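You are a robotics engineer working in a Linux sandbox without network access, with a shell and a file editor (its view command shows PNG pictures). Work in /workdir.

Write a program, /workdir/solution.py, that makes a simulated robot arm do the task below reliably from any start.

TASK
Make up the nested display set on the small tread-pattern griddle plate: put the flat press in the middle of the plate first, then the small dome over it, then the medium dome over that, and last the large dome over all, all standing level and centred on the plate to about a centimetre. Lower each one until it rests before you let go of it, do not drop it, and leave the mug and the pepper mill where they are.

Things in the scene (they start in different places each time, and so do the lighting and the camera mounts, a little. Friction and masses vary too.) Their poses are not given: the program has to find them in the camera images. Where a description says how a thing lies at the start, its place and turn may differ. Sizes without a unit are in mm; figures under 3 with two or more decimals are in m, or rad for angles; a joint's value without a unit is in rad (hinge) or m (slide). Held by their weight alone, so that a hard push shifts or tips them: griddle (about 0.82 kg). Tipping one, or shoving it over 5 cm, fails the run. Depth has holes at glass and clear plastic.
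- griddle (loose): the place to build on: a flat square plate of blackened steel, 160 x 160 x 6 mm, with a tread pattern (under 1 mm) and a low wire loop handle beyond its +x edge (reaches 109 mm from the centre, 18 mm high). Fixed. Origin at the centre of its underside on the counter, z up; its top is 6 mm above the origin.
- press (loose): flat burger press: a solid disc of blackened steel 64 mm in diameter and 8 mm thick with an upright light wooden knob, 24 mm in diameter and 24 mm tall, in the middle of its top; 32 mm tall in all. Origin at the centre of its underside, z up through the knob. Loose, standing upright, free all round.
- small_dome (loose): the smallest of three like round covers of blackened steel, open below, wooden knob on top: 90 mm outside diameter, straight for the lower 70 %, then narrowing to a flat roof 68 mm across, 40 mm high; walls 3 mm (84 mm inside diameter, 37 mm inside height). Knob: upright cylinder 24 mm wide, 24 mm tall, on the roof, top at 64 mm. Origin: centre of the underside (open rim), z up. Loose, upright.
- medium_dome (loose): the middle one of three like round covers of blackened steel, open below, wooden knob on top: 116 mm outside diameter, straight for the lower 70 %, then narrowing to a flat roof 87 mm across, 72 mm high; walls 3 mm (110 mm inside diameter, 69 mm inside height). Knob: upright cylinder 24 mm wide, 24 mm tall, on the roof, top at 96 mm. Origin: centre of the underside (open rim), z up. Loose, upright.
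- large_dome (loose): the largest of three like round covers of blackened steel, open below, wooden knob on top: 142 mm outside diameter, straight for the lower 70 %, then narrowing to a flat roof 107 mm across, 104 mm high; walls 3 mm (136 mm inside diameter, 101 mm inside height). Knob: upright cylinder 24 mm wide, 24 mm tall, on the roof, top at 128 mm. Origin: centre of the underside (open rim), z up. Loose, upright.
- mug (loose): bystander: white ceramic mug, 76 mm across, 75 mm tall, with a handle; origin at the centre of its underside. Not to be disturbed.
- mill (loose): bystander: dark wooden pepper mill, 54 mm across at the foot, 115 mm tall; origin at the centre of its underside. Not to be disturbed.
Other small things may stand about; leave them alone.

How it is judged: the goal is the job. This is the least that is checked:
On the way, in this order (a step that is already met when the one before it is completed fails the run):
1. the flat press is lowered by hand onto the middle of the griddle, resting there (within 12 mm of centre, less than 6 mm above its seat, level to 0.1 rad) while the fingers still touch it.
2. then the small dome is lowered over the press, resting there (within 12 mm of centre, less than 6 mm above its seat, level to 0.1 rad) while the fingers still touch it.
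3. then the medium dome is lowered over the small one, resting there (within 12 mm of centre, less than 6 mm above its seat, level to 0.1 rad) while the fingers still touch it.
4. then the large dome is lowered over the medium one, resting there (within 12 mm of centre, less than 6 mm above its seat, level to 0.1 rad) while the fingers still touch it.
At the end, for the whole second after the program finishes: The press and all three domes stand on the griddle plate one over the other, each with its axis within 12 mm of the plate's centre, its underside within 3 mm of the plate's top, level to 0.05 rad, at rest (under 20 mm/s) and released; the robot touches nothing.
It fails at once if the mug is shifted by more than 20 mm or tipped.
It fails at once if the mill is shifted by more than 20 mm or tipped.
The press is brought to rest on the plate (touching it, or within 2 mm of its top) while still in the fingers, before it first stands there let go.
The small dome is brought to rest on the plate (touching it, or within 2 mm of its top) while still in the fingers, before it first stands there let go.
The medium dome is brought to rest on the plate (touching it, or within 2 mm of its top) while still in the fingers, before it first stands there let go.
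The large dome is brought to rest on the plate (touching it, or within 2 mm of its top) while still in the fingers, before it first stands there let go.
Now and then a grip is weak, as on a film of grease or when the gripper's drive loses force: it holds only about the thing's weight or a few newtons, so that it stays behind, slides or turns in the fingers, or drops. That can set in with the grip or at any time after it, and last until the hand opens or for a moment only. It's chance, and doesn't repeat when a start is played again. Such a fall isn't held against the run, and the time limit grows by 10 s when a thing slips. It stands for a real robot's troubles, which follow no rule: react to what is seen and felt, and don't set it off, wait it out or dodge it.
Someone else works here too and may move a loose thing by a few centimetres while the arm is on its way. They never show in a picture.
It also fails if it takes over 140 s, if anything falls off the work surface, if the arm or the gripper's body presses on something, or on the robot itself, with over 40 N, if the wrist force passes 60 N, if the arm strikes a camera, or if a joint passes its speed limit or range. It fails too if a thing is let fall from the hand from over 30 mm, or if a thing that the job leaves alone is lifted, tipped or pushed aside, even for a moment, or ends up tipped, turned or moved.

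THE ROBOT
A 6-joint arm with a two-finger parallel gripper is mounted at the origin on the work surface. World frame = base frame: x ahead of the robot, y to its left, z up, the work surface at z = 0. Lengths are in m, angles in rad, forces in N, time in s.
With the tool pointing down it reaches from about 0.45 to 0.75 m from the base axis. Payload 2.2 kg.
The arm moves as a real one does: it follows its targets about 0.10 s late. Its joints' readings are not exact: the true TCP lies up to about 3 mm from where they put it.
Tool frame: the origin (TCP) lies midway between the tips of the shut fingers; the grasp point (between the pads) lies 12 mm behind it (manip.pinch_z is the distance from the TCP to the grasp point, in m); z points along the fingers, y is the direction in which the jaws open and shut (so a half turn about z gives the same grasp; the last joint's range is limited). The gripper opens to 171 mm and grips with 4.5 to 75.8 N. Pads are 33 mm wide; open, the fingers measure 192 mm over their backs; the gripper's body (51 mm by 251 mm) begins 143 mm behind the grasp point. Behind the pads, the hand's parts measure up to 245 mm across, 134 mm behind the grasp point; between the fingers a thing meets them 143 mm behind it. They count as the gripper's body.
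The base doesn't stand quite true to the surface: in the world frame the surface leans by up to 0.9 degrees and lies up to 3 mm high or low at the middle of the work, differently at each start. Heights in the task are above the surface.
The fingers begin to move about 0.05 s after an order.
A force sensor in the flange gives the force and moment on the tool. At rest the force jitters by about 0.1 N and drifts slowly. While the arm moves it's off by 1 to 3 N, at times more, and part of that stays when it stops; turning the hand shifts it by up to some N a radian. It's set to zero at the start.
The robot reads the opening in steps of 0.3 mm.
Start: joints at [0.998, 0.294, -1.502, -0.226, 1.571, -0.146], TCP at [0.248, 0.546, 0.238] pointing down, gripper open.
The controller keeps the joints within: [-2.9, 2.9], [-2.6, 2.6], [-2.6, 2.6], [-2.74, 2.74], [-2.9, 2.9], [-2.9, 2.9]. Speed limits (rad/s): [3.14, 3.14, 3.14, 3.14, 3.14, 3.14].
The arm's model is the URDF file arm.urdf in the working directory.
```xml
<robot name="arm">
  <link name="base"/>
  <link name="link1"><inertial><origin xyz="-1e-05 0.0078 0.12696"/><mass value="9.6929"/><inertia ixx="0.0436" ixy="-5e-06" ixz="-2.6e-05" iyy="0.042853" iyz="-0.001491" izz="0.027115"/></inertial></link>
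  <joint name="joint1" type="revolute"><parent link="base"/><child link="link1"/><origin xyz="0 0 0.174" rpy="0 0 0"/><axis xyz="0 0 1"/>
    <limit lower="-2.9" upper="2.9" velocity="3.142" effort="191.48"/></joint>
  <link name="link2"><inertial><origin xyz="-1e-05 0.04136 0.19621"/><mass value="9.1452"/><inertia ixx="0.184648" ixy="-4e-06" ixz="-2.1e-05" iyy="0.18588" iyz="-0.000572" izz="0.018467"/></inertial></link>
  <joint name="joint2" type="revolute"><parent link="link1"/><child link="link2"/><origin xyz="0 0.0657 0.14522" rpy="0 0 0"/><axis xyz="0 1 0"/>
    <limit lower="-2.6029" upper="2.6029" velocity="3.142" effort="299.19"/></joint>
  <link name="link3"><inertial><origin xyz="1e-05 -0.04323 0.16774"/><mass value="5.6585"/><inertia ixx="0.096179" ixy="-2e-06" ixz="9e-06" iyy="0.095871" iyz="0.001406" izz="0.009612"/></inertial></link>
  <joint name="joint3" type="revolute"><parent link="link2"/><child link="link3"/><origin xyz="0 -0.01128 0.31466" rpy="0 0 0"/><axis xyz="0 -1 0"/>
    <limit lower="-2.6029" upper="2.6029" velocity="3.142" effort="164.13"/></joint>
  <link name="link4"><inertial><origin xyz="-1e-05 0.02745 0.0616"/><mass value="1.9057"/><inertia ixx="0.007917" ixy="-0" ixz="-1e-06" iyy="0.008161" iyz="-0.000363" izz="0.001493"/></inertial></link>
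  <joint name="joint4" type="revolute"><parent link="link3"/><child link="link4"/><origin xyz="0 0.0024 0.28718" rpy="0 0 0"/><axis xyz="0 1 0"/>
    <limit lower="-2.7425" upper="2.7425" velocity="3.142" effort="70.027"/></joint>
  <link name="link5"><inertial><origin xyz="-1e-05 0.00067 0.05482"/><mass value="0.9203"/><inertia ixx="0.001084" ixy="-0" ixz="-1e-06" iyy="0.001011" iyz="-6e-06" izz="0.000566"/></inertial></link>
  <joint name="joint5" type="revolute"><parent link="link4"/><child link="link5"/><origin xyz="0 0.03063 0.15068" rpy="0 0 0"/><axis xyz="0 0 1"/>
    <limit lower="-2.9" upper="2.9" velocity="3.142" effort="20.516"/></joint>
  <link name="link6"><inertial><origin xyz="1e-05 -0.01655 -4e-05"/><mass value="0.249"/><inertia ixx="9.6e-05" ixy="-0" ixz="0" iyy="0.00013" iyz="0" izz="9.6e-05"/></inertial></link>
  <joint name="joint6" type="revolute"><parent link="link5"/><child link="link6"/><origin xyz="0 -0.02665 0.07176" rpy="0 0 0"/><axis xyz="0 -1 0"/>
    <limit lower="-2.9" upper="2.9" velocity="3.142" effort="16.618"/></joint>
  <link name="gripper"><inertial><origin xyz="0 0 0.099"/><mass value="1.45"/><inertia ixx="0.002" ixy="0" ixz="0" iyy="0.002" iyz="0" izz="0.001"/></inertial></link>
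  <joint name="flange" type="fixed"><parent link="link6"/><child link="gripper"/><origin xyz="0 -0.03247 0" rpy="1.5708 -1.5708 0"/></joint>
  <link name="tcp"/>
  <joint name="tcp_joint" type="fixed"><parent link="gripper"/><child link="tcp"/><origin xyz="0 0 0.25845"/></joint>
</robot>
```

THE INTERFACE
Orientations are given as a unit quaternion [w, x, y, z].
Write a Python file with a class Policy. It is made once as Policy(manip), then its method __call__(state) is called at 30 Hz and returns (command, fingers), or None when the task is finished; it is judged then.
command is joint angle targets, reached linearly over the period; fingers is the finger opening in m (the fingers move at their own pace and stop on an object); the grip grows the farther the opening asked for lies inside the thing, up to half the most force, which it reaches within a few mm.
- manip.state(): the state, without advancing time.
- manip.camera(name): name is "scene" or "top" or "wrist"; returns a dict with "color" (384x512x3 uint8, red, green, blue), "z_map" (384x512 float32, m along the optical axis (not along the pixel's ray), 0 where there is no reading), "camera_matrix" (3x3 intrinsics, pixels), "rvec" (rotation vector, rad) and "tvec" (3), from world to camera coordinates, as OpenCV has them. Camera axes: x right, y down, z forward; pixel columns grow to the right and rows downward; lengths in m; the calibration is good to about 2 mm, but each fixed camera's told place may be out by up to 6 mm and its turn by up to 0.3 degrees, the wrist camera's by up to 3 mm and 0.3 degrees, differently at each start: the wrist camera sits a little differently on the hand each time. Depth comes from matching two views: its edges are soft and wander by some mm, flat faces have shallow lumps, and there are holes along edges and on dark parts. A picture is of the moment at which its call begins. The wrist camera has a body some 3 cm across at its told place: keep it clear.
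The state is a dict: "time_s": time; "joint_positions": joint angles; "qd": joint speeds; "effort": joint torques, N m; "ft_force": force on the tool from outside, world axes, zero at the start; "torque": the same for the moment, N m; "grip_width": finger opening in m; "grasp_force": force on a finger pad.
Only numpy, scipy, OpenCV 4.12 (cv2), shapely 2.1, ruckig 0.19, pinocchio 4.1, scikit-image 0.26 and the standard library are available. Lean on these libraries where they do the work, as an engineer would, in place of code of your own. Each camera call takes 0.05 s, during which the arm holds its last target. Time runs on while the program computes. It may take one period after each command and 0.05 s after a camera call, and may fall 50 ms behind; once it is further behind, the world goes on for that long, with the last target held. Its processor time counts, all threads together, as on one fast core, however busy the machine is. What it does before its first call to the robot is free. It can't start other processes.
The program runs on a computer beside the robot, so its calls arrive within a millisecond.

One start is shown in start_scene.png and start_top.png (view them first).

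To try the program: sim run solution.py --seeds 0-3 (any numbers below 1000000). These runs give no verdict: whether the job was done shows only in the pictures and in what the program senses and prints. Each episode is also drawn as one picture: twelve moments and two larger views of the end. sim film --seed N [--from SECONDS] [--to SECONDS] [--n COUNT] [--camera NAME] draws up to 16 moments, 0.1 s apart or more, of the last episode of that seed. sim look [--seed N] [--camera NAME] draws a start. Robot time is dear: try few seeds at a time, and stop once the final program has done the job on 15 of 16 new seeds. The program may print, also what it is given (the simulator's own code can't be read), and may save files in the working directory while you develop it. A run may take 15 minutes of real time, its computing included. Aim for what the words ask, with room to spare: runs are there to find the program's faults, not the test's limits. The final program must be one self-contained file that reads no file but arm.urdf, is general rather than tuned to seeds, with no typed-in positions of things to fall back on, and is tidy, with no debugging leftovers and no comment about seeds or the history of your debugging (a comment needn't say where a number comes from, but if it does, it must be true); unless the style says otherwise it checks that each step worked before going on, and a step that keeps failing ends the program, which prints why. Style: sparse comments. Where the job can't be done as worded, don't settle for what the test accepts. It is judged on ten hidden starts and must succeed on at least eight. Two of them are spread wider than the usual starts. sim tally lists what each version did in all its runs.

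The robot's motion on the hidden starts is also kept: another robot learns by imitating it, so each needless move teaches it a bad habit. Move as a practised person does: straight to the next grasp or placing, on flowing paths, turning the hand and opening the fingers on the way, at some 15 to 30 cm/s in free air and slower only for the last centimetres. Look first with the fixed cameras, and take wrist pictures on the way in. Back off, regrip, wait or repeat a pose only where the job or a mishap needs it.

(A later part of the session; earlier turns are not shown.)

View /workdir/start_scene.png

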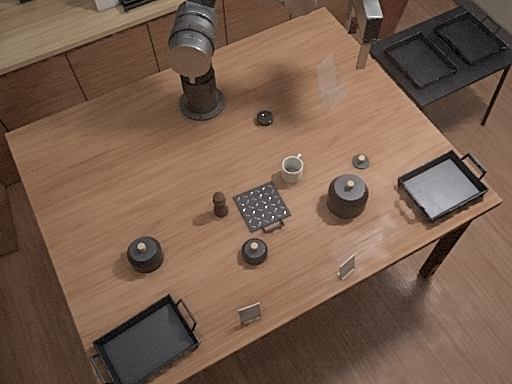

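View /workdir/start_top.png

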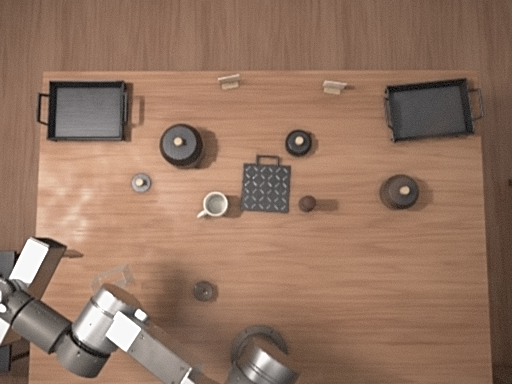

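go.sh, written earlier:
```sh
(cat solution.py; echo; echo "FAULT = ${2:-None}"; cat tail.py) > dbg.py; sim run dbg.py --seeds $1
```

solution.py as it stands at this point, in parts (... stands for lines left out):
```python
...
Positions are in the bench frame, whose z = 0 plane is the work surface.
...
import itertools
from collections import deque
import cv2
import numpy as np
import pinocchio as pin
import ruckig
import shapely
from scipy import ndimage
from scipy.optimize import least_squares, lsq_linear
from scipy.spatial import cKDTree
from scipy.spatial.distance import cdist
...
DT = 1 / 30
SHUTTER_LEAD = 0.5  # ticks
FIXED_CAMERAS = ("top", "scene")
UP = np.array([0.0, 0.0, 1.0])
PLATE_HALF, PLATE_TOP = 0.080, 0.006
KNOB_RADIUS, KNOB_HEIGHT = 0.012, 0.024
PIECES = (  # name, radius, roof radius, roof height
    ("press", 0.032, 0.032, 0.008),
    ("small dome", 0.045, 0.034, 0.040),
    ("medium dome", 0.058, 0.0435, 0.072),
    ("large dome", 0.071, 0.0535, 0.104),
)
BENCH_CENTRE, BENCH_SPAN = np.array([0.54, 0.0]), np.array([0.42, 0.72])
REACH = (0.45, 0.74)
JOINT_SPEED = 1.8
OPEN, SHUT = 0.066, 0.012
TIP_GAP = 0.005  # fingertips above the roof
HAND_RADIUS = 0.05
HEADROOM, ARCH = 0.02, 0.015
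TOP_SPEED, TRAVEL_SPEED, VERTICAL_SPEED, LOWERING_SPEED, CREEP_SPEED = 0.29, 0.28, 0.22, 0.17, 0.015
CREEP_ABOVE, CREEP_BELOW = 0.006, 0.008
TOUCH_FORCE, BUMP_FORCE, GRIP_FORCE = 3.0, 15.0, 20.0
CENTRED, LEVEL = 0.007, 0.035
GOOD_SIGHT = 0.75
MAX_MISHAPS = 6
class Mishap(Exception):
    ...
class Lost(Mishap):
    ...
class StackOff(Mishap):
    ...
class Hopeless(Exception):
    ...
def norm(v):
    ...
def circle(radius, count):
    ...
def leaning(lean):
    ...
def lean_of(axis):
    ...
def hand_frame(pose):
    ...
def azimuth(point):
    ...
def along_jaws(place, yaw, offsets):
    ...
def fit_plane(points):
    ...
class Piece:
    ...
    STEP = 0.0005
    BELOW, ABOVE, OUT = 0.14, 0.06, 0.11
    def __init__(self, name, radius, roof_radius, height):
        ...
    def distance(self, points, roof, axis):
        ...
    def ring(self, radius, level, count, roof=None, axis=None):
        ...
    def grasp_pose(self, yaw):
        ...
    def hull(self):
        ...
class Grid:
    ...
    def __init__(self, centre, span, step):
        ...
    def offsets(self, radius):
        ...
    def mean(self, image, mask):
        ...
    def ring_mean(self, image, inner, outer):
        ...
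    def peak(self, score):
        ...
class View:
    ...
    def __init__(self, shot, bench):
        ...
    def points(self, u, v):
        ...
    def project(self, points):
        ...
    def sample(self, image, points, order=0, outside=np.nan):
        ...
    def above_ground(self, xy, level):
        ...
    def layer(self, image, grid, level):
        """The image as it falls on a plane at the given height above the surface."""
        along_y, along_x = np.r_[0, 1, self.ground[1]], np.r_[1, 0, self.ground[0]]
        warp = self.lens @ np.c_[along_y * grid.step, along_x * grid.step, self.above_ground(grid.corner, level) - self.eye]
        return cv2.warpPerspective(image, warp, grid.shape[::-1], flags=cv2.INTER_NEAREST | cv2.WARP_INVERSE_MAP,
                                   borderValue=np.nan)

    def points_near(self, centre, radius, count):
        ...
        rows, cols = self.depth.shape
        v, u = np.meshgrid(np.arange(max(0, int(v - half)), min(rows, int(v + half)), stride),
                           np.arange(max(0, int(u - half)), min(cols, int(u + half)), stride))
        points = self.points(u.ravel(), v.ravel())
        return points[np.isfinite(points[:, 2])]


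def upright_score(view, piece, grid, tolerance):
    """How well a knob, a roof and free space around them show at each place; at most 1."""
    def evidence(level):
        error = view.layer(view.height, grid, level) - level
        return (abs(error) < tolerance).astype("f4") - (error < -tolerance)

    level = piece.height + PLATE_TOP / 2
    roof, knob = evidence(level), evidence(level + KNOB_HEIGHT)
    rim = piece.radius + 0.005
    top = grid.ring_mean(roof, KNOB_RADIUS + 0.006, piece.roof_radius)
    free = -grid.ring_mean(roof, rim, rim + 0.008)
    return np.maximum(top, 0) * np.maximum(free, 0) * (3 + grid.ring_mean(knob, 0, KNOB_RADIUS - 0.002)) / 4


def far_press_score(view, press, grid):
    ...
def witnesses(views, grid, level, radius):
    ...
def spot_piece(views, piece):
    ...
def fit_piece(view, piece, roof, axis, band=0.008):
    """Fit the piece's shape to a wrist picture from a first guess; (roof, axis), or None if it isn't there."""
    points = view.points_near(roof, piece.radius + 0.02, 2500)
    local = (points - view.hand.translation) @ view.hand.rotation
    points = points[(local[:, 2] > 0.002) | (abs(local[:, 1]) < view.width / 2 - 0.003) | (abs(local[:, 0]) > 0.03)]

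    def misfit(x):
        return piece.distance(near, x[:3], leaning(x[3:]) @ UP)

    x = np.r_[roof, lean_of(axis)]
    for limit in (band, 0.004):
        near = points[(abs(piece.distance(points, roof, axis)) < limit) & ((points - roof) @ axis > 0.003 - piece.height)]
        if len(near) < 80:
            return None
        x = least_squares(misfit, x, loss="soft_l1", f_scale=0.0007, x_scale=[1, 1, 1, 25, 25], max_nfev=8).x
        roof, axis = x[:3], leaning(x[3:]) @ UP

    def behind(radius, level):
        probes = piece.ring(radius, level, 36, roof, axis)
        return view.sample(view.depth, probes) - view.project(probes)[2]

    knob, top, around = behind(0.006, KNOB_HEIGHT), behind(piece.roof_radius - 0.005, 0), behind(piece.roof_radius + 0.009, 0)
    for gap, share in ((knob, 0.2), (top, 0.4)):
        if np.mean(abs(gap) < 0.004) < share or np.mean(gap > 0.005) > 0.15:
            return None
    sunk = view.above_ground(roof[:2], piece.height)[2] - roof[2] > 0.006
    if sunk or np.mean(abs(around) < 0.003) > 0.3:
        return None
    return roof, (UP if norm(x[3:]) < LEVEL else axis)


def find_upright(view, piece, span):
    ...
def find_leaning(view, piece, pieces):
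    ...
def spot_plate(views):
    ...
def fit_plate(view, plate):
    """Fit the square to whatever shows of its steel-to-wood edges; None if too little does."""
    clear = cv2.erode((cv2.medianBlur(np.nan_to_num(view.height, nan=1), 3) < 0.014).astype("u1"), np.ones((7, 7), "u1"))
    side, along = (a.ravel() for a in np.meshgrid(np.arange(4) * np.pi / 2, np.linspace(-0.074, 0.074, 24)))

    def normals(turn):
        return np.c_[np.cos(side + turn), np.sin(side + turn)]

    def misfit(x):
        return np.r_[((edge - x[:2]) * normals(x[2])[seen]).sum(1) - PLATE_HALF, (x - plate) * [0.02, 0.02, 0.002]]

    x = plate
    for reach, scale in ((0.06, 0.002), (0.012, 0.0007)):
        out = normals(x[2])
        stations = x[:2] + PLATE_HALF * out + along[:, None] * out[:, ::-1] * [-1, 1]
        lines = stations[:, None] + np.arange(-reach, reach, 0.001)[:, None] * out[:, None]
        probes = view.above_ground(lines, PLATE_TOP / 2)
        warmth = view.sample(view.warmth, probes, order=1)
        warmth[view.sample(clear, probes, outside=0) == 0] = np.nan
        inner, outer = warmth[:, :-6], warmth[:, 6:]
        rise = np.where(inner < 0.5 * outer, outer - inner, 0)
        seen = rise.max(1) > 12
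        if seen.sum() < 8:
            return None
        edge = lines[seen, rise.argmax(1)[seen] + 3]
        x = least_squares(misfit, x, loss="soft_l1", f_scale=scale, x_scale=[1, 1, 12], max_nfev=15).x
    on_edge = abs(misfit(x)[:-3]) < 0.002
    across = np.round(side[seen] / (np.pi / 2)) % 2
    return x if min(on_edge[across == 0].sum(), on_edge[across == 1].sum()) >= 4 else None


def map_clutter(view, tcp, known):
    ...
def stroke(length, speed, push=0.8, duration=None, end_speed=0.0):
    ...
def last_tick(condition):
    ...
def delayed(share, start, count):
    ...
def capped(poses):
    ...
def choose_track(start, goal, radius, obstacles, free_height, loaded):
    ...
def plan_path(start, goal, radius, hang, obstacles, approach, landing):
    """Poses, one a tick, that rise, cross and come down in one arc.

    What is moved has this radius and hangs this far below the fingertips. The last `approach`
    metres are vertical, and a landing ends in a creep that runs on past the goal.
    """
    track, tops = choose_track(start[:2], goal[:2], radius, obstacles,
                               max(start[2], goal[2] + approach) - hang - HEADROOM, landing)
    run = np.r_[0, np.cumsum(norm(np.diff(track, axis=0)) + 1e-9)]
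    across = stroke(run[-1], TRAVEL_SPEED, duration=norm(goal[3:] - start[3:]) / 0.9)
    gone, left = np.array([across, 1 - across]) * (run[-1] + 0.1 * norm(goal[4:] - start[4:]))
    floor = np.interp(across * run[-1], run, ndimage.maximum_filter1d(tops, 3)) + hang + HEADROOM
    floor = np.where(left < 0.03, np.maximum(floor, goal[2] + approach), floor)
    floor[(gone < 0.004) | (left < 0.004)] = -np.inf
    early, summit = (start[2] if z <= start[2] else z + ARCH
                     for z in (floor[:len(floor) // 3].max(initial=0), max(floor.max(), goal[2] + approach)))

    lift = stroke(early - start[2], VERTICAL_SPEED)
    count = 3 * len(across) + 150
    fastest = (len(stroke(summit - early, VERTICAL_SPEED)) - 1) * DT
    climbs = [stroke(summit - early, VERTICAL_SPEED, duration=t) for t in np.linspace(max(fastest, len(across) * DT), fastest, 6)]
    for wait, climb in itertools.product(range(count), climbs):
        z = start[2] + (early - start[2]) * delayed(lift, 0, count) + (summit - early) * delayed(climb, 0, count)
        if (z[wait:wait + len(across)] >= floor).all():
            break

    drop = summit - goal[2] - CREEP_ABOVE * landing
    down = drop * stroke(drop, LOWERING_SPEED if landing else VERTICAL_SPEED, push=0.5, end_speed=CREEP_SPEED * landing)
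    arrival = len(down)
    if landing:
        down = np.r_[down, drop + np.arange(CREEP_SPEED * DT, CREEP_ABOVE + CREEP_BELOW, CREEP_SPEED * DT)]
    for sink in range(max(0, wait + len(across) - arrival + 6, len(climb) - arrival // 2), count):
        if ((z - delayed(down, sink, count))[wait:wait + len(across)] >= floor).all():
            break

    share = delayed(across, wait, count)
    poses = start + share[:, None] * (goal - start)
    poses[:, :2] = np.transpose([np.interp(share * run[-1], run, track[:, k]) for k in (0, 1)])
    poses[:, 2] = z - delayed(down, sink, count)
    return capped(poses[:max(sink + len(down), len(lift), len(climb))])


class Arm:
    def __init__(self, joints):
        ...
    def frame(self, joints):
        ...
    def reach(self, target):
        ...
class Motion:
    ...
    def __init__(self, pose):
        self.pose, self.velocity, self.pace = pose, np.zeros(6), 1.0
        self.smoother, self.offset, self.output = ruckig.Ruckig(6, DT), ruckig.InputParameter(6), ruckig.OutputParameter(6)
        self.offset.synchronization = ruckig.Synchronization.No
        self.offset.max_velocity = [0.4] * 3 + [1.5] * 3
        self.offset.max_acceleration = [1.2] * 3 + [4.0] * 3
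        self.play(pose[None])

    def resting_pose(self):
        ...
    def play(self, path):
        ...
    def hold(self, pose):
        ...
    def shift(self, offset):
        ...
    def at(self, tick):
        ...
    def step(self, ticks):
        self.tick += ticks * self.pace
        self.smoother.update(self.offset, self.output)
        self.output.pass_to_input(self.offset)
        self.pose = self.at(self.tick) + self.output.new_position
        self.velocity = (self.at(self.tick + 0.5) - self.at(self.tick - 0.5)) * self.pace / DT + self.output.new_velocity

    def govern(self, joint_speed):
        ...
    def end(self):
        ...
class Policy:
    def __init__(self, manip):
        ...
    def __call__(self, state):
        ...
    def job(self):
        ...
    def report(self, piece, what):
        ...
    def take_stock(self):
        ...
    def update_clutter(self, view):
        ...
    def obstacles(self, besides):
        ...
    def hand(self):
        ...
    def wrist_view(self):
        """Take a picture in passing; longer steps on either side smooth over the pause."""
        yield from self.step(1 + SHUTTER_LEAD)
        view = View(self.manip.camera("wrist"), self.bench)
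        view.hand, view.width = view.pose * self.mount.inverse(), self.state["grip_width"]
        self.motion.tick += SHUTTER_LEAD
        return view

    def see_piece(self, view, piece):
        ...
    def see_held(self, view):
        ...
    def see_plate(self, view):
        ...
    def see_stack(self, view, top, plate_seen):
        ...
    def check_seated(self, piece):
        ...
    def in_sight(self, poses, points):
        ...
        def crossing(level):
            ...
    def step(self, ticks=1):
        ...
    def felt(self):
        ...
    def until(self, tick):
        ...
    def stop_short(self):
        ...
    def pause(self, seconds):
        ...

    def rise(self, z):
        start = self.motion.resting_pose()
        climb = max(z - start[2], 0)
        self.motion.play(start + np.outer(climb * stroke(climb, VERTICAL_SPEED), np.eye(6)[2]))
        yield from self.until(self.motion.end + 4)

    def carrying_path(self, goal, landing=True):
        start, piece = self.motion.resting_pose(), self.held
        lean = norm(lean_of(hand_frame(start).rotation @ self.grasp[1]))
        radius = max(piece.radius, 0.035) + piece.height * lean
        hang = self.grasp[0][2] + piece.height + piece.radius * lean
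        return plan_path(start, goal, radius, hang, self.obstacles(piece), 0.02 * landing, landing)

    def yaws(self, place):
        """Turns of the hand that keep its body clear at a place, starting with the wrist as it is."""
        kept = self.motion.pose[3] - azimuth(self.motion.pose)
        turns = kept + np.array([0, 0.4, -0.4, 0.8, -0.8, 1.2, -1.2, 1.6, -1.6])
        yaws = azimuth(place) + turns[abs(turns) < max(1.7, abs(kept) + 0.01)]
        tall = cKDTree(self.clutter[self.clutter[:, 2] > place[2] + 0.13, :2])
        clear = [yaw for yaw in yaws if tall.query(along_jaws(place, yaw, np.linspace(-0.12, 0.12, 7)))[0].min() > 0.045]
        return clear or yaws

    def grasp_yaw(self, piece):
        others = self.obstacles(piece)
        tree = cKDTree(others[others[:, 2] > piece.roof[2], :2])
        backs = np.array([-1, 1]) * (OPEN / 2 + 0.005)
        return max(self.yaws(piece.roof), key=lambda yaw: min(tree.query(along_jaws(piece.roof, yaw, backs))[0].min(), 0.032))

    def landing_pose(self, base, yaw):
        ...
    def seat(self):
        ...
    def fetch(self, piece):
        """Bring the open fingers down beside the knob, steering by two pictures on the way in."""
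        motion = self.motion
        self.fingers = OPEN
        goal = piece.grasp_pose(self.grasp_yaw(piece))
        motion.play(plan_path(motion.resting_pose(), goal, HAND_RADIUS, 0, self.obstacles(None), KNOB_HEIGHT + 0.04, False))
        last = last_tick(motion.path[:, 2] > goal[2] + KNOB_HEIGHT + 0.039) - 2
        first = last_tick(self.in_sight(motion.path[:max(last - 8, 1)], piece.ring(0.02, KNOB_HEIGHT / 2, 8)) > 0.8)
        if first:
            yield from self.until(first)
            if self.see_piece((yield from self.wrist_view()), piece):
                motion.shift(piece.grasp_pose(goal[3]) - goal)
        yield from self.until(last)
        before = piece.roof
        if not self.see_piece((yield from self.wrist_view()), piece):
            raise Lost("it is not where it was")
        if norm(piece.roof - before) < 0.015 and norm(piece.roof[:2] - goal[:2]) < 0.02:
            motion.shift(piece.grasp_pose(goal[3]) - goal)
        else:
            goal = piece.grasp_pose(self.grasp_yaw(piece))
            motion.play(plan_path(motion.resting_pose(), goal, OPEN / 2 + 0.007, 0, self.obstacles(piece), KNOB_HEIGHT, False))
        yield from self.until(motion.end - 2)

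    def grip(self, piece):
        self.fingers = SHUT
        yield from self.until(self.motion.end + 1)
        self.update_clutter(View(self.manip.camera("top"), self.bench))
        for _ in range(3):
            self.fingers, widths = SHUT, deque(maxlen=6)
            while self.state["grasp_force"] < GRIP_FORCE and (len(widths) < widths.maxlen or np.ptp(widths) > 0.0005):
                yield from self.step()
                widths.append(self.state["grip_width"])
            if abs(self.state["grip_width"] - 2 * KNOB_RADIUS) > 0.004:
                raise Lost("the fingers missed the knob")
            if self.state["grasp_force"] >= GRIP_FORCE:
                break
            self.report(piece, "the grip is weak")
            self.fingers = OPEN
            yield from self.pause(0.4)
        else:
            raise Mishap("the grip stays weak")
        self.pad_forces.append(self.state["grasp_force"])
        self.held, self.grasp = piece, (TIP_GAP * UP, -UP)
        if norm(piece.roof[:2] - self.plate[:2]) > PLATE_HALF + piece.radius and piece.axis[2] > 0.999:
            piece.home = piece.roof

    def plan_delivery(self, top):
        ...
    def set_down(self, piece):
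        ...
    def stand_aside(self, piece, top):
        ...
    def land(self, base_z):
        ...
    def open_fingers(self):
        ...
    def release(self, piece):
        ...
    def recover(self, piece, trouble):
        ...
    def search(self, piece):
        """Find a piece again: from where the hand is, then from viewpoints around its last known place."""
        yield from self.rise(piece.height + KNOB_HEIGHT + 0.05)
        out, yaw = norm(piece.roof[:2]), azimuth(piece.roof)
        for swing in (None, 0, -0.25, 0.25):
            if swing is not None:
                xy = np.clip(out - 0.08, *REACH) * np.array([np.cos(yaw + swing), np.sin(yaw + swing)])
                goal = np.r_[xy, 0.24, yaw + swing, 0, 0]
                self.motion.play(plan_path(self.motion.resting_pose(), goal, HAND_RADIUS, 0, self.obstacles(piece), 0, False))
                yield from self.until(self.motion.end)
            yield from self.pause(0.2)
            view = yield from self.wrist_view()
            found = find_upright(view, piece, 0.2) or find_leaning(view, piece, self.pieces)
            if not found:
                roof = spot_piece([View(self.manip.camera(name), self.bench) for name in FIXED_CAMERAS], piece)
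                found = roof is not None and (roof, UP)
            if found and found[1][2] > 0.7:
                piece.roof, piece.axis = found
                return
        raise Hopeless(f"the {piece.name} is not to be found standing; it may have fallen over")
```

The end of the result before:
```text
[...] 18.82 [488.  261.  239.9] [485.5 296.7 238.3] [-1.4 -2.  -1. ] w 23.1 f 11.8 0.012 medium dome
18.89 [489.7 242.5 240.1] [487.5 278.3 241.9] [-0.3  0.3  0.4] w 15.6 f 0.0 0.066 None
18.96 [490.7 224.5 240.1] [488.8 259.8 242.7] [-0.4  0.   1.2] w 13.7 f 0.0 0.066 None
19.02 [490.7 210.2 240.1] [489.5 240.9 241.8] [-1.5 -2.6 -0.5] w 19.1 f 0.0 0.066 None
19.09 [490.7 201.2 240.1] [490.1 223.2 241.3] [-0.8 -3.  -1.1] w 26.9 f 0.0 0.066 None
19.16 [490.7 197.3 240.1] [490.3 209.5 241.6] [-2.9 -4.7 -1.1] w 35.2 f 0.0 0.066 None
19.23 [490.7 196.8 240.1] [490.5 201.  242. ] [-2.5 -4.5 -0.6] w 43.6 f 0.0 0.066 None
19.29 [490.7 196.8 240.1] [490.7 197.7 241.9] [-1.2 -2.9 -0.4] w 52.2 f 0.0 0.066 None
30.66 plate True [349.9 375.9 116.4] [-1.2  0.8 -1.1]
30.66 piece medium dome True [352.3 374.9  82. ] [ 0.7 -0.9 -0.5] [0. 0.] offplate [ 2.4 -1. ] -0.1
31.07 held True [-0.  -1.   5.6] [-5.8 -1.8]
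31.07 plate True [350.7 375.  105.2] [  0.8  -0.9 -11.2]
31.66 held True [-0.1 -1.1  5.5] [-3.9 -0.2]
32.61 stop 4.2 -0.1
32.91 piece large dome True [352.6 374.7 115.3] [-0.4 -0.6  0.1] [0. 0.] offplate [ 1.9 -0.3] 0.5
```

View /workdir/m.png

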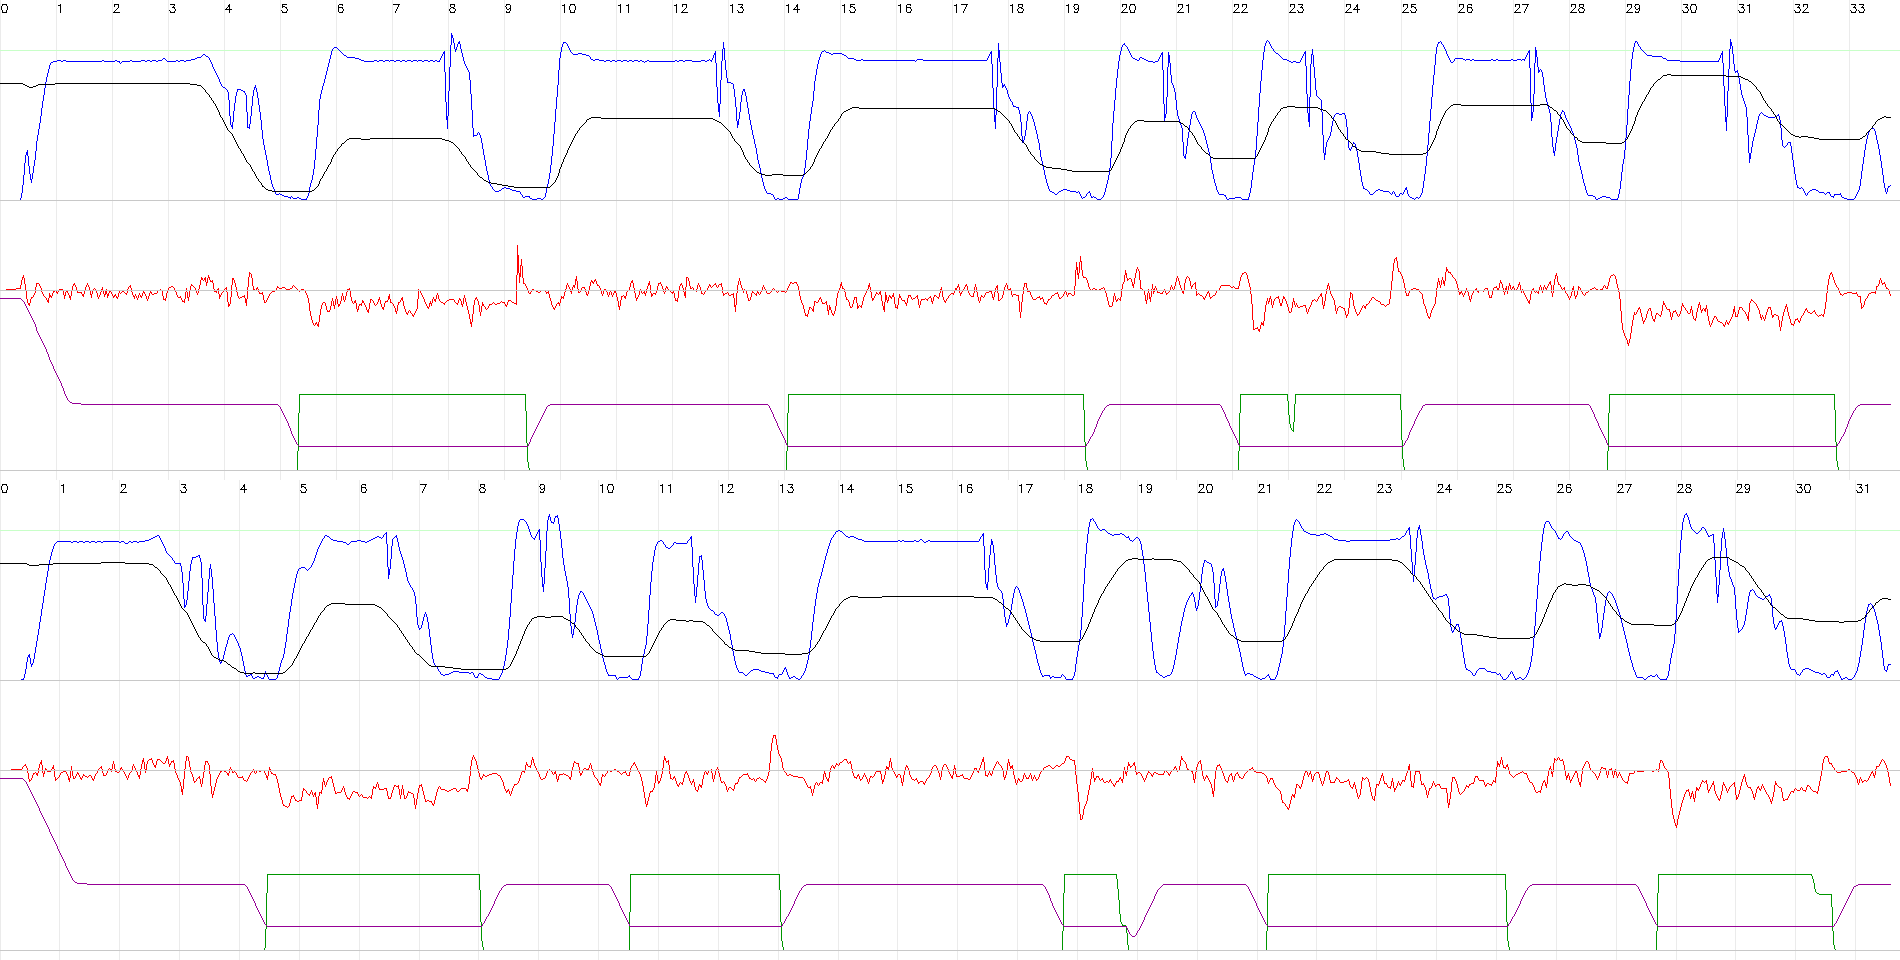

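```bash
cd /workdir; python - <<'E'
exec(open('ed.py').read())
R('''def upright_score(''','''class WristView(View):
    """A view that also knows where the hand was and how far the fingers were open."""

    def __init__(self, shot, bench, mount, width):
        super().__init__(shot, bench)
        self.hand, self.width = self.pose * mount.inverse(), width


def upright_score(''')
R('''        view = View(self.manip.camera("wrist"), self.bench)
        view.hand, view.width = view.pose * self.mount.inverse(), self.state["grip_width"]
        self.motion.tick += SHUTTER_LEAD
        return view
''','''        self.motion.tick += SHUTTER_LEAD
        return WristView(self.manip.camera("wrist"), self.bench, self.mount, self.state["grip_width"])
''')
R('''        warp = self.lens @ np.c_[along_y * grid.step, along_x * grid.step, self.above_ground(grid.corner, level) - self.eye]
''','''        corner = self.above_ground(grid.corner, level) - self.eye
        warp = self.lens @ np.c_[along_y * grid.step, along_x * grid.step, corner]
''')
R('''    knob, top, around = behind(0.006, KNOB_HEIGHT), behind(piece.roof_radius - 0.005, 0), behind(piece.roof_radius + 0.009, 0)
''','''    knob = behind(0.006, KNOB_HEIGHT)
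    top, around = behind(piece.roof_radius - 0.005, 0), behind(piece.roof_radius + 0.009, 0)
''')
R('''        near = points[(abs(piece.distance(points, roof, axis)) < limit) & ((points - roof) @ axis > 0.003 - piece.height)]
''','''        above_rim = (points - roof) @ axis > 0.003 - piece.height
        near = points[(abs(piece.distance(points, roof, axis)) < limit) & above_rim]
''')
R('''    clear = cv2.erode((cv2.medianBlur(np.nan_to_num(view.height, nan=1), 3) < 0.014).astype("u1"), np.ones((7, 7), "u1"))
''','''    low = cv2.medianBlur(np.nan_to_num(view.height, nan=1), 3) < 0.014
    clear = cv2.erode(low.astype("u1"), np.ones((7, 7), "u1"))
''')
R('''    climbs = [stroke(summit - early, VERTICAL_SPEED, duration=t) for t in np.linspace(max(fastest, len(across) * DT), fastest, 6)]
''','''    climbs = [stroke(summit - early, VERTICAL_SPEED, duration=t)
              for t in np.linspace(max(fastest, len(across) * DT), fastest, 6)]
''')
R('''    down = drop * stroke(drop, LOWERING_SPEED if landing else VERTICAL_SPEED, push=0.5, end_speed=CREEP_SPEED * landing)
''','''    speed, end_speed = (LOWERING_SPEED, CREEP_SPEED) if landing else (VERTICAL_SPEED, 0.0)
    down = drop * stroke(drop, speed, push=0.5, end_speed=end_speed)
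''')
R('''        self.smoother, self.offset, self.output = ruckig.Ruckig(6, DT), ruckig.InputParameter(6), ruckig.OutputParameter(6)
''','''        self.smoother = ruckig.Ruckig(6, DT)
        self.offset, self.output = ruckig.InputParameter(6), ruckig.OutputParameter(6)
''')
R('''        self.velocity = (self.at(self.tick + 0.5) - self.at(self.tick - 0.5)) * self.pace / DT + self.output.new_velocity
''','''        per_tick = self.at(self.tick + 0.5) - self.at(self.tick - 0.5)
        self.velocity = per_tick * self.pace / DT + self.output.new_velocity
''')
R('''        clear = [yaw for yaw in yaws if tall.query(along_jaws(place, yaw, np.linspace(-0.12, 0.12, 7)))[0].min() > 0.045]
        return clear or yaws
''','''        body = np.linspace(-0.12, 0.12, 7)
        return [yaw for yaw in yaws if tall.query(along_jaws(place, yaw, body))[0].min() > 0.045] or yaws
''')
R('''        return max(self.yaws(piece.roof), key=lambda yaw: min(tree.query(along_jaws(piece.roof, yaw, backs))[0].min(), 0.032))
''','''        return max(self.yaws(piece.roof),
                   key=lambda yaw: min(tree.query(along_jaws(piece.roof, yaw, backs))[0].min(), 0.032))
''')
R('''    def carrying_path(''','''    def empty_path(self, goal, obstacles, approach, radius=HAND_RADIUS):
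        return plan_path(self.motion.resting_pose(), goal, radius, 0, obstacles, approach, False)

    def carrying_path(''')
R("plan_path(motion.resting_pose(), goal, HAND_RADIUS, 0, self.obstacles(None), KNOB_HEIGHT + 0.04, False)","self.empty_path(goal, self.obstacles(None), KNOB_HEIGHT + 0.04)")
R("plan_path(motion.resting_pose(), goal, OPEN / 2 + 0.007, 0, self.obstacles(piece), KNOB_HEIGHT, False)","self.empty_path(goal, self.obstacles(piece), KNOB_HEIGHT, OPEN / 2 + 0.007)")
R('''                goal = np.r_[xy, 0.24, yaw + swing, 0, 0]
                self.motion.play(plan_path(self.motion.resting_pose(), goal, HAND_RADIUS, 0, self.obstacles(piece), 0, False))
''','''                self.motion.play(self.empty_path(np.r_[xy, 0.24, yaw + swing, 0, 0], self.obstacles(piece), 0))
''')
R('''        first = last_tick(self.in_sight(motion.path[:max(last - 8, 1)], piece.ring(0.02, KNOB_HEIGHT / 2, 8)) > 0.8)
''','''        marks = piece.ring(0.02, KNOB_HEIGHT / 2, 8)
        first = last_tick(self.in_sight(motion.path[:max(last - 8, 1)], marks) > GOOD_SIGHT)
''')
R('''            while self.state["grasp_force"] < GRIP_FORCE and (len(widths) < widths.maxlen or np.ptp(widths) > 0.0005):
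''','''            while self.state["grasp_force"] < GRIP_FORCE and (len(widths) < 6 or np.ptp(widths) > 0.0005):
''')
E
awk 'length>120{print FILENAME": "FNR}' solution.py; python -m pyflakes solution.py 2>&1 | head -3; sed -n 1,75p solution.py; md5sum solution.py; sim run solution.py --seeds 100-103
```

```text
"""Nest a burger press and three domes on the middle of a griddle plate.

Positions are in the bench frame, whose z = 0 plane is the work surface.
A hand pose is the vector [x, y, z, yaw, lean about x, lean about y].
"""
import itertools
from collections import deque

import cv2
import numpy as np
import pinocchio as pin
import ruckig
import shapely
from scipy import ndimage
from scipy.optimize import least_squares, lsq_linear
from scipy.spatial import cKDTree
from scipy.spatial.distance import cdist

cv2.setNumThreads(1)

DT = 1 / 30
SHUTTER_LEAD = 0.5  # ticks
FIXED_CAMERAS = ("top", "scene")
UP = np.array([0.0, 0.0, 1.0])

PLATE_HALF, PLATE_TOP = 0.080, 0.006
KNOB_RADIUS, KNOB_HEIGHT = 0.012, 0.024
PIECES = (  # name, radius, roof radius, roof height
    ("press", 0.032, 0.032, 0.008),
    ("small dome", 0.045, 0.034, 0.040),
    ("medium dome", 0.058, 0.0435, 0.072),
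    ("large dome", 0.071, 0.0535, 0.104),
)
BENCH_CENTRE, BENCH_SPAN = np.array([0.54, 0.0]), np.array([0.42, 0.72])
REACH = (0.45, 0.74)
JOINT_SPEED = 1.8

OPEN, SHUT = 0.066, 0.012
TIP_GAP = 0.005  # fingertips above the roof
HAND_RADIUS = 0.05
HEADROOM, ARCH = 0.02, 0.015
TOP_SPEED, TRAVEL_SPEED, VERTICAL_SPEED, LOWERING_SPEED, CREEP_SPEED = 0.29, 0.28, 0.22, 0.17, 0.015
CREEP_ABOVE, CREEP_BELOW = 0.006, 0.008
TOUCH_FORCE, BUMP_FORCE, GRIP_FORCE = 3.0, 15.0, 20.0
CENTRED, LEVEL = 0.007, 0.035
GOOD_SIGHT = 0.75
MAX_MISHAPS = 6


class Mishap(Exception):
    """A step went wrong and is to be tried again."""


class Lost(Mishap):
    """The piece has to be found again."""


class StackOff(Mishap):
    """The piece placed last has to be placed again."""


class Hopeless(Exception):
    """The job cannot go on."""


def norm(v):
    return np.linalg.norm(v, axis=-1)


def circle(radius, count):
    a = np.arange(count) * 2 * np.pi / count
    return radius * np.c_[np.cos(a), np.sin(a)]


def leaning(lean):
13c66de9a71d227e418f4e865c172544  solution.py
seed 100: ran (30.89 s, 0.17 s of it while the program computed)
  peaks (forces smoothed over 0.04 s; joint_speed as a share of its limit): {'wrist_N': 6.7, 'joint_speed': 0.47}
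  printed:
    done: the set is nested on the plate
seed 101: ran (33.32 s, 0.17 s of it while the program computed)
  peaks (forces smoothed over 0.04 s; joint_speed as a share of its limit): {'wrist_N': 8.25, 'joint_speed': 0.42}
  printed:
    done: the set is nested on the plate
seed 102: ran (30.14 s, 0.17 s of it while the program computed)
  peaks (forces smoothed over 0.04 s; joint_speed as a share of its limit): {'wrist_N': 7.27, 'joint_speed': 0.43}; upsets: ['press was moved 26 mm at 3.6 s']
  printed:
    done: the set is nested on the plate
seed 103: ran (25.97 s, 0.17 s of it while the program computed)
  peaks (forces smoothed over 0.04 s; joint_speed as a share of its limit): {'wrist_N': 6.9, 'joint_speed': 0.36}; upsets: ['press was moved 18 mm at 1.1 s']
  printed:
    done: the set is nested on the plate
seed 100 drawn, picture: /workdir/pics/film_29_100.png
seed 101 drawn, picture: /workdir/pics/film_29_101.png
seed 102 drawn, picture: /workdir/pics/film_29_102.png
seed 103 drawn, picture: /workdir/pics/film_29_103.png
4 run
```

```bash
cd /workdir; sim run solution.py --seeds 104-109 | grep -v drawn
```

```text
seed 104: ran (31.52 s, 0.19 s of it while the program computed)
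  peaks (forces smoothed over 0.04 s; joint_speed as a share of its limit): {'wrist_N': 9.0, 'joint_speed': 0.52}
  printed:
    done: the set is nested on the plate
seed 105: ran (27.62 s, 0.18 s of it while the program computed)
  peaks (forces smoothed over 0.04 s; joint_speed as a share of its limit): {'wrist_N': 8.38, 'joint_speed': 0.5}; upsets: ['press was moved 29 mm at 3.5 s']
  printed:
    done: the set is nested on the plate
seed 106: ran (28.15 s, 0.18 s of it while the program computed)
  peaks (forces smoothed over 0.04 s; joint_speed as a share of its limit): {'wrist_N': 9.66, 'joint_speed': 0.42}
  printed:
    done: the set is nested on the plate
seed 107: ran (33.17 s, 0.18 s of it while the program computed)
  peaks (forces smoothed over 0.04 s; joint_speed as a share of its limit): {'wrist_N': 7.5, 'joint_speed': 0.4}
  printed:
    done: the set is nested on the plate
seed 108: ran (28.77 s, 0.17 s of it while the program computed)
  peaks (forces smoothed over 0.04 s; joint_speed as a share of its limit): {'wrist_N': 7.92, 'joint_speed': 0.39}; upsets: ['press was moved 27 mm at 3.3 s']
  printed:
    done: the set is nested on the plate
seed 109: ran (34.74 s, 0.17 s of it while the program computed)
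  peaks (forces smoothed over 0.04 s; joint_speed as a share of its limit): {'wrist_N': 8.18, 'joint_speed': 0.33}
  printed:
    done: the set is nested on the plate
6 run
```

```bash
cd /workdir; sim run solution.py --seeds 110-115 | grep -v drawn; python - <<'E'
import cv2,glob,numpy as np
ims=[]
for s in range(100,116):
    im=cv2.imread(glob.glob(f'pics/film_*_{s}.png')[0]);ims.append(np.vstack([cv2.resize(im[675:,:600],(480,360)),np.hstack([cv2.resize(im[:225,:300],(240,180)),cv2.resize(im[450:675,900:],(240,180))])]))
for k in (0,1):cv2.imwrite(f'e{k}.png',np.vstack([np.hstack(ims[8*k+i:8*k+i+4]) for i in (0,4)]))
E
sim tally solution.py
```

View /workdir/e0.png

View /workdir/e1.png

```text
seed 110: ran (30.35 s, 0.18 s of it while the program computed)
  peaks (forces smoothed over 0.04 s; joint_speed as a share of its limit): {'wrist_N': 7.84, 'joint_speed': 0.4}
  printed:
    done: the set is nested on the plate
seed 111: ran (28.87 s, 0.17 s of it while the program computed)
  peaks (forces smoothed over 0.04 s; joint_speed as a share of its limit): {'wrist_N': 6.85, 'joint_speed': 0.39}
  printed:
    done: the set is nested on the plate
seed 112: ran (26.52 s, 0.18 s of it while the program computed)
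  peaks (forces smoothed over 0.04 s; joint_speed as a share of its limit): {'wrist_N': 8.78, 'joint_speed': 0.36}
  printed:
    done: the set is nested on the plate
seed 113: ran (32.29 s, 0.17 s of it while the program computed)
  peaks (forces smoothed over 0.04 s; joint_speed as a share of its limit): {'wrist_N': 9.72, 'joint_speed': 0.34}
  printed:
    done: the set is nested on the plate
seed 114: ran (31.44 s, 0.17 s of it while the program computed)
  peaks (forces smoothed over 0.04 s; joint_speed as a share of its limit): {'wrist_N': 8.36, 'joint_speed': 0.39}
  printed:
    done: the set is nested on the plate
seed 115: ran (29.72 s, 0.17 s of it while the program computed)
  peaks (forces smoothed over 0.04 s; joint_speed as a share of its limit): {'wrist_N': 7.69, 'joint_speed': 0.49}
  printed:
    done: the set is nested on the plate
6 run
version 1, cap.py: 8 runs, on seeds 0-7; peak wrist force 0 N, highest fall 0 mm, largest shift of a thing to be left alone 0 mm
version 2, probe.py: 1 runs, on seeds 0; peak wrist force 2 N, highest fall 0 mm, largest shift of a thing to be left alone 0 mm
version 3, dbg.py: 2 runs, on seeds 0-1; peak wrist force 9 N, highest fall 0 mm, largest shift of a thing to be left alone 0 mm
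version 4, dbg.py: 8 runs, on seeds 2-9; peak wrist force 9 N, highest fall 0 mm, largest shift of a thing to be left alone 0 mm
version 5, dbg.py: 1 runs, on seeds 2; peak wrist force 5 N, highest fall 28 mm, largest shift of a thing to be left alone 0 mm
version 6, dbg.py: 1 runs, on seeds 8; peak wrist force 8 N, highest fall 100 mm, largest shift of a thing to be left alone 8 mm
version 7, dbg.py: 1 runs, on seeds 2; peak wrist force 8 N, highest fall 77 mm, largest shift of a thing to be left alone 4 mm
version 8, dbg.py: 1 runs, on seeds 3; peak wrist force 7 N, highest fall 66 mm, largest shift of a thing to be left alone 0 mm
version 9, dbg.py: 2 runs, on seeds 8-9; peak wrist force 8 N, highest fall 104 mm, largest shift of a thing to be left alone 0 mm
version 10, solution.py as it stands: 16 runs, on seeds 100-115; peak wrist force 10 N, highest fall 0 mm, largest shift of a thing to be left alone 0 mm
```

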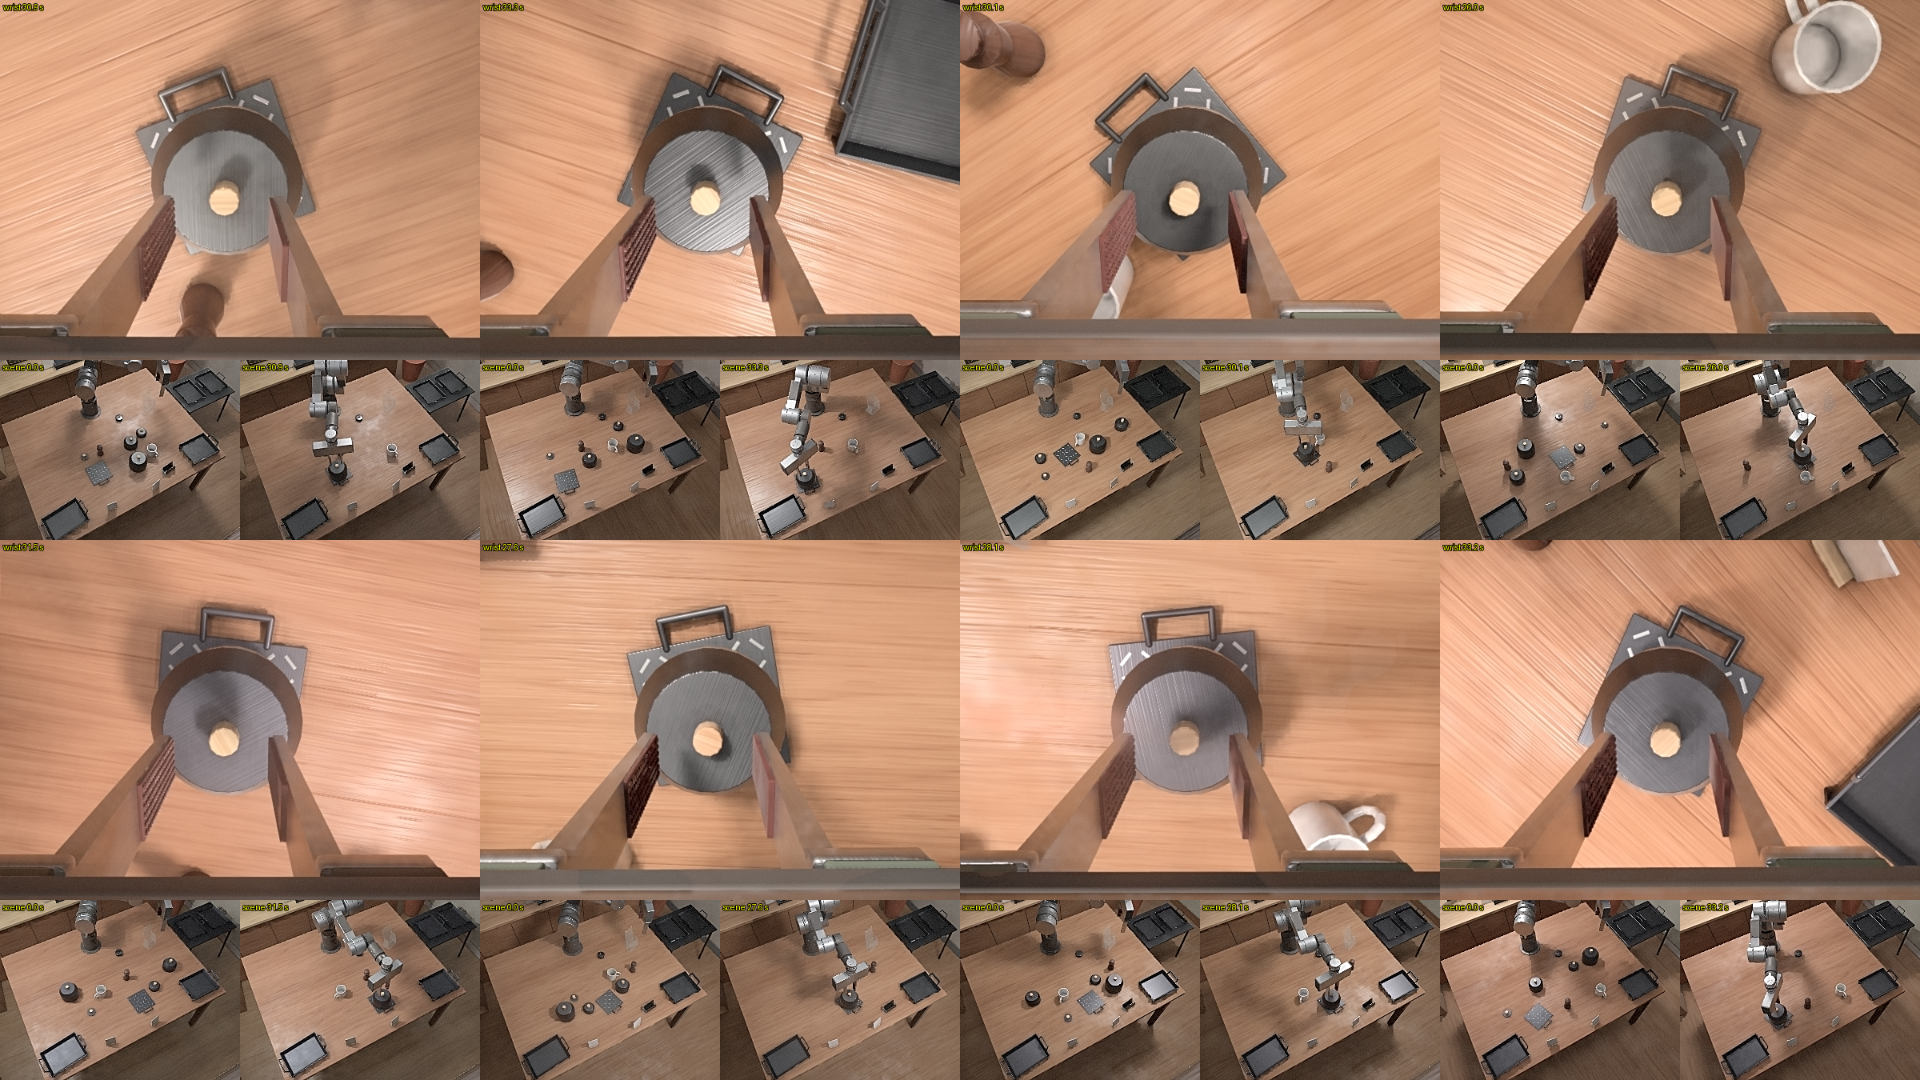

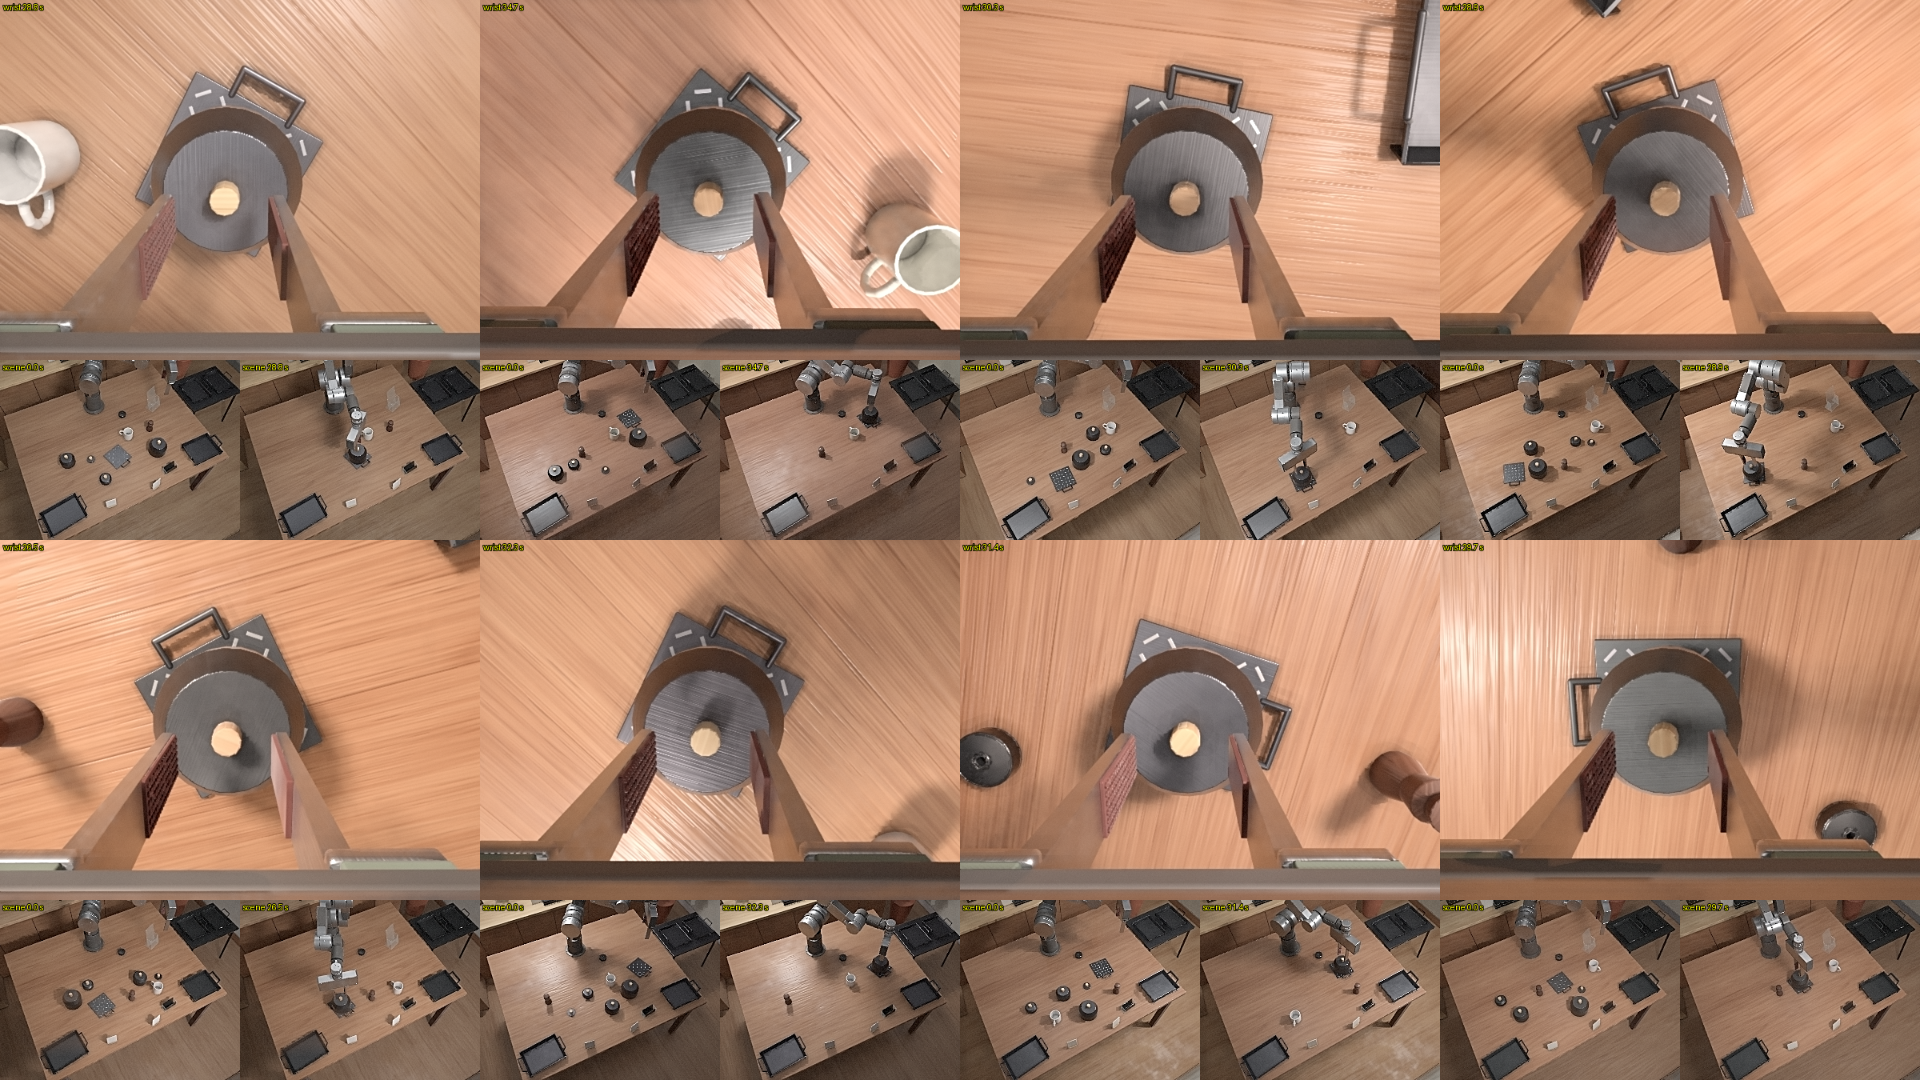

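```bash
cd /workdir; rm -rf logs data __pycache__ probe.pkl an*.py t[1-4].py cap.py probe.py pl.py plot.py ev.py ed.py tail.py dbg.py go.sh m.png e0.png e1.png; ls; md5sum solution.py
```

```text
arm.urdf
pics
solution.py
start_scene.png
start_top.png
13c66de9a71d227e418f4e865c172544  solution.py
```

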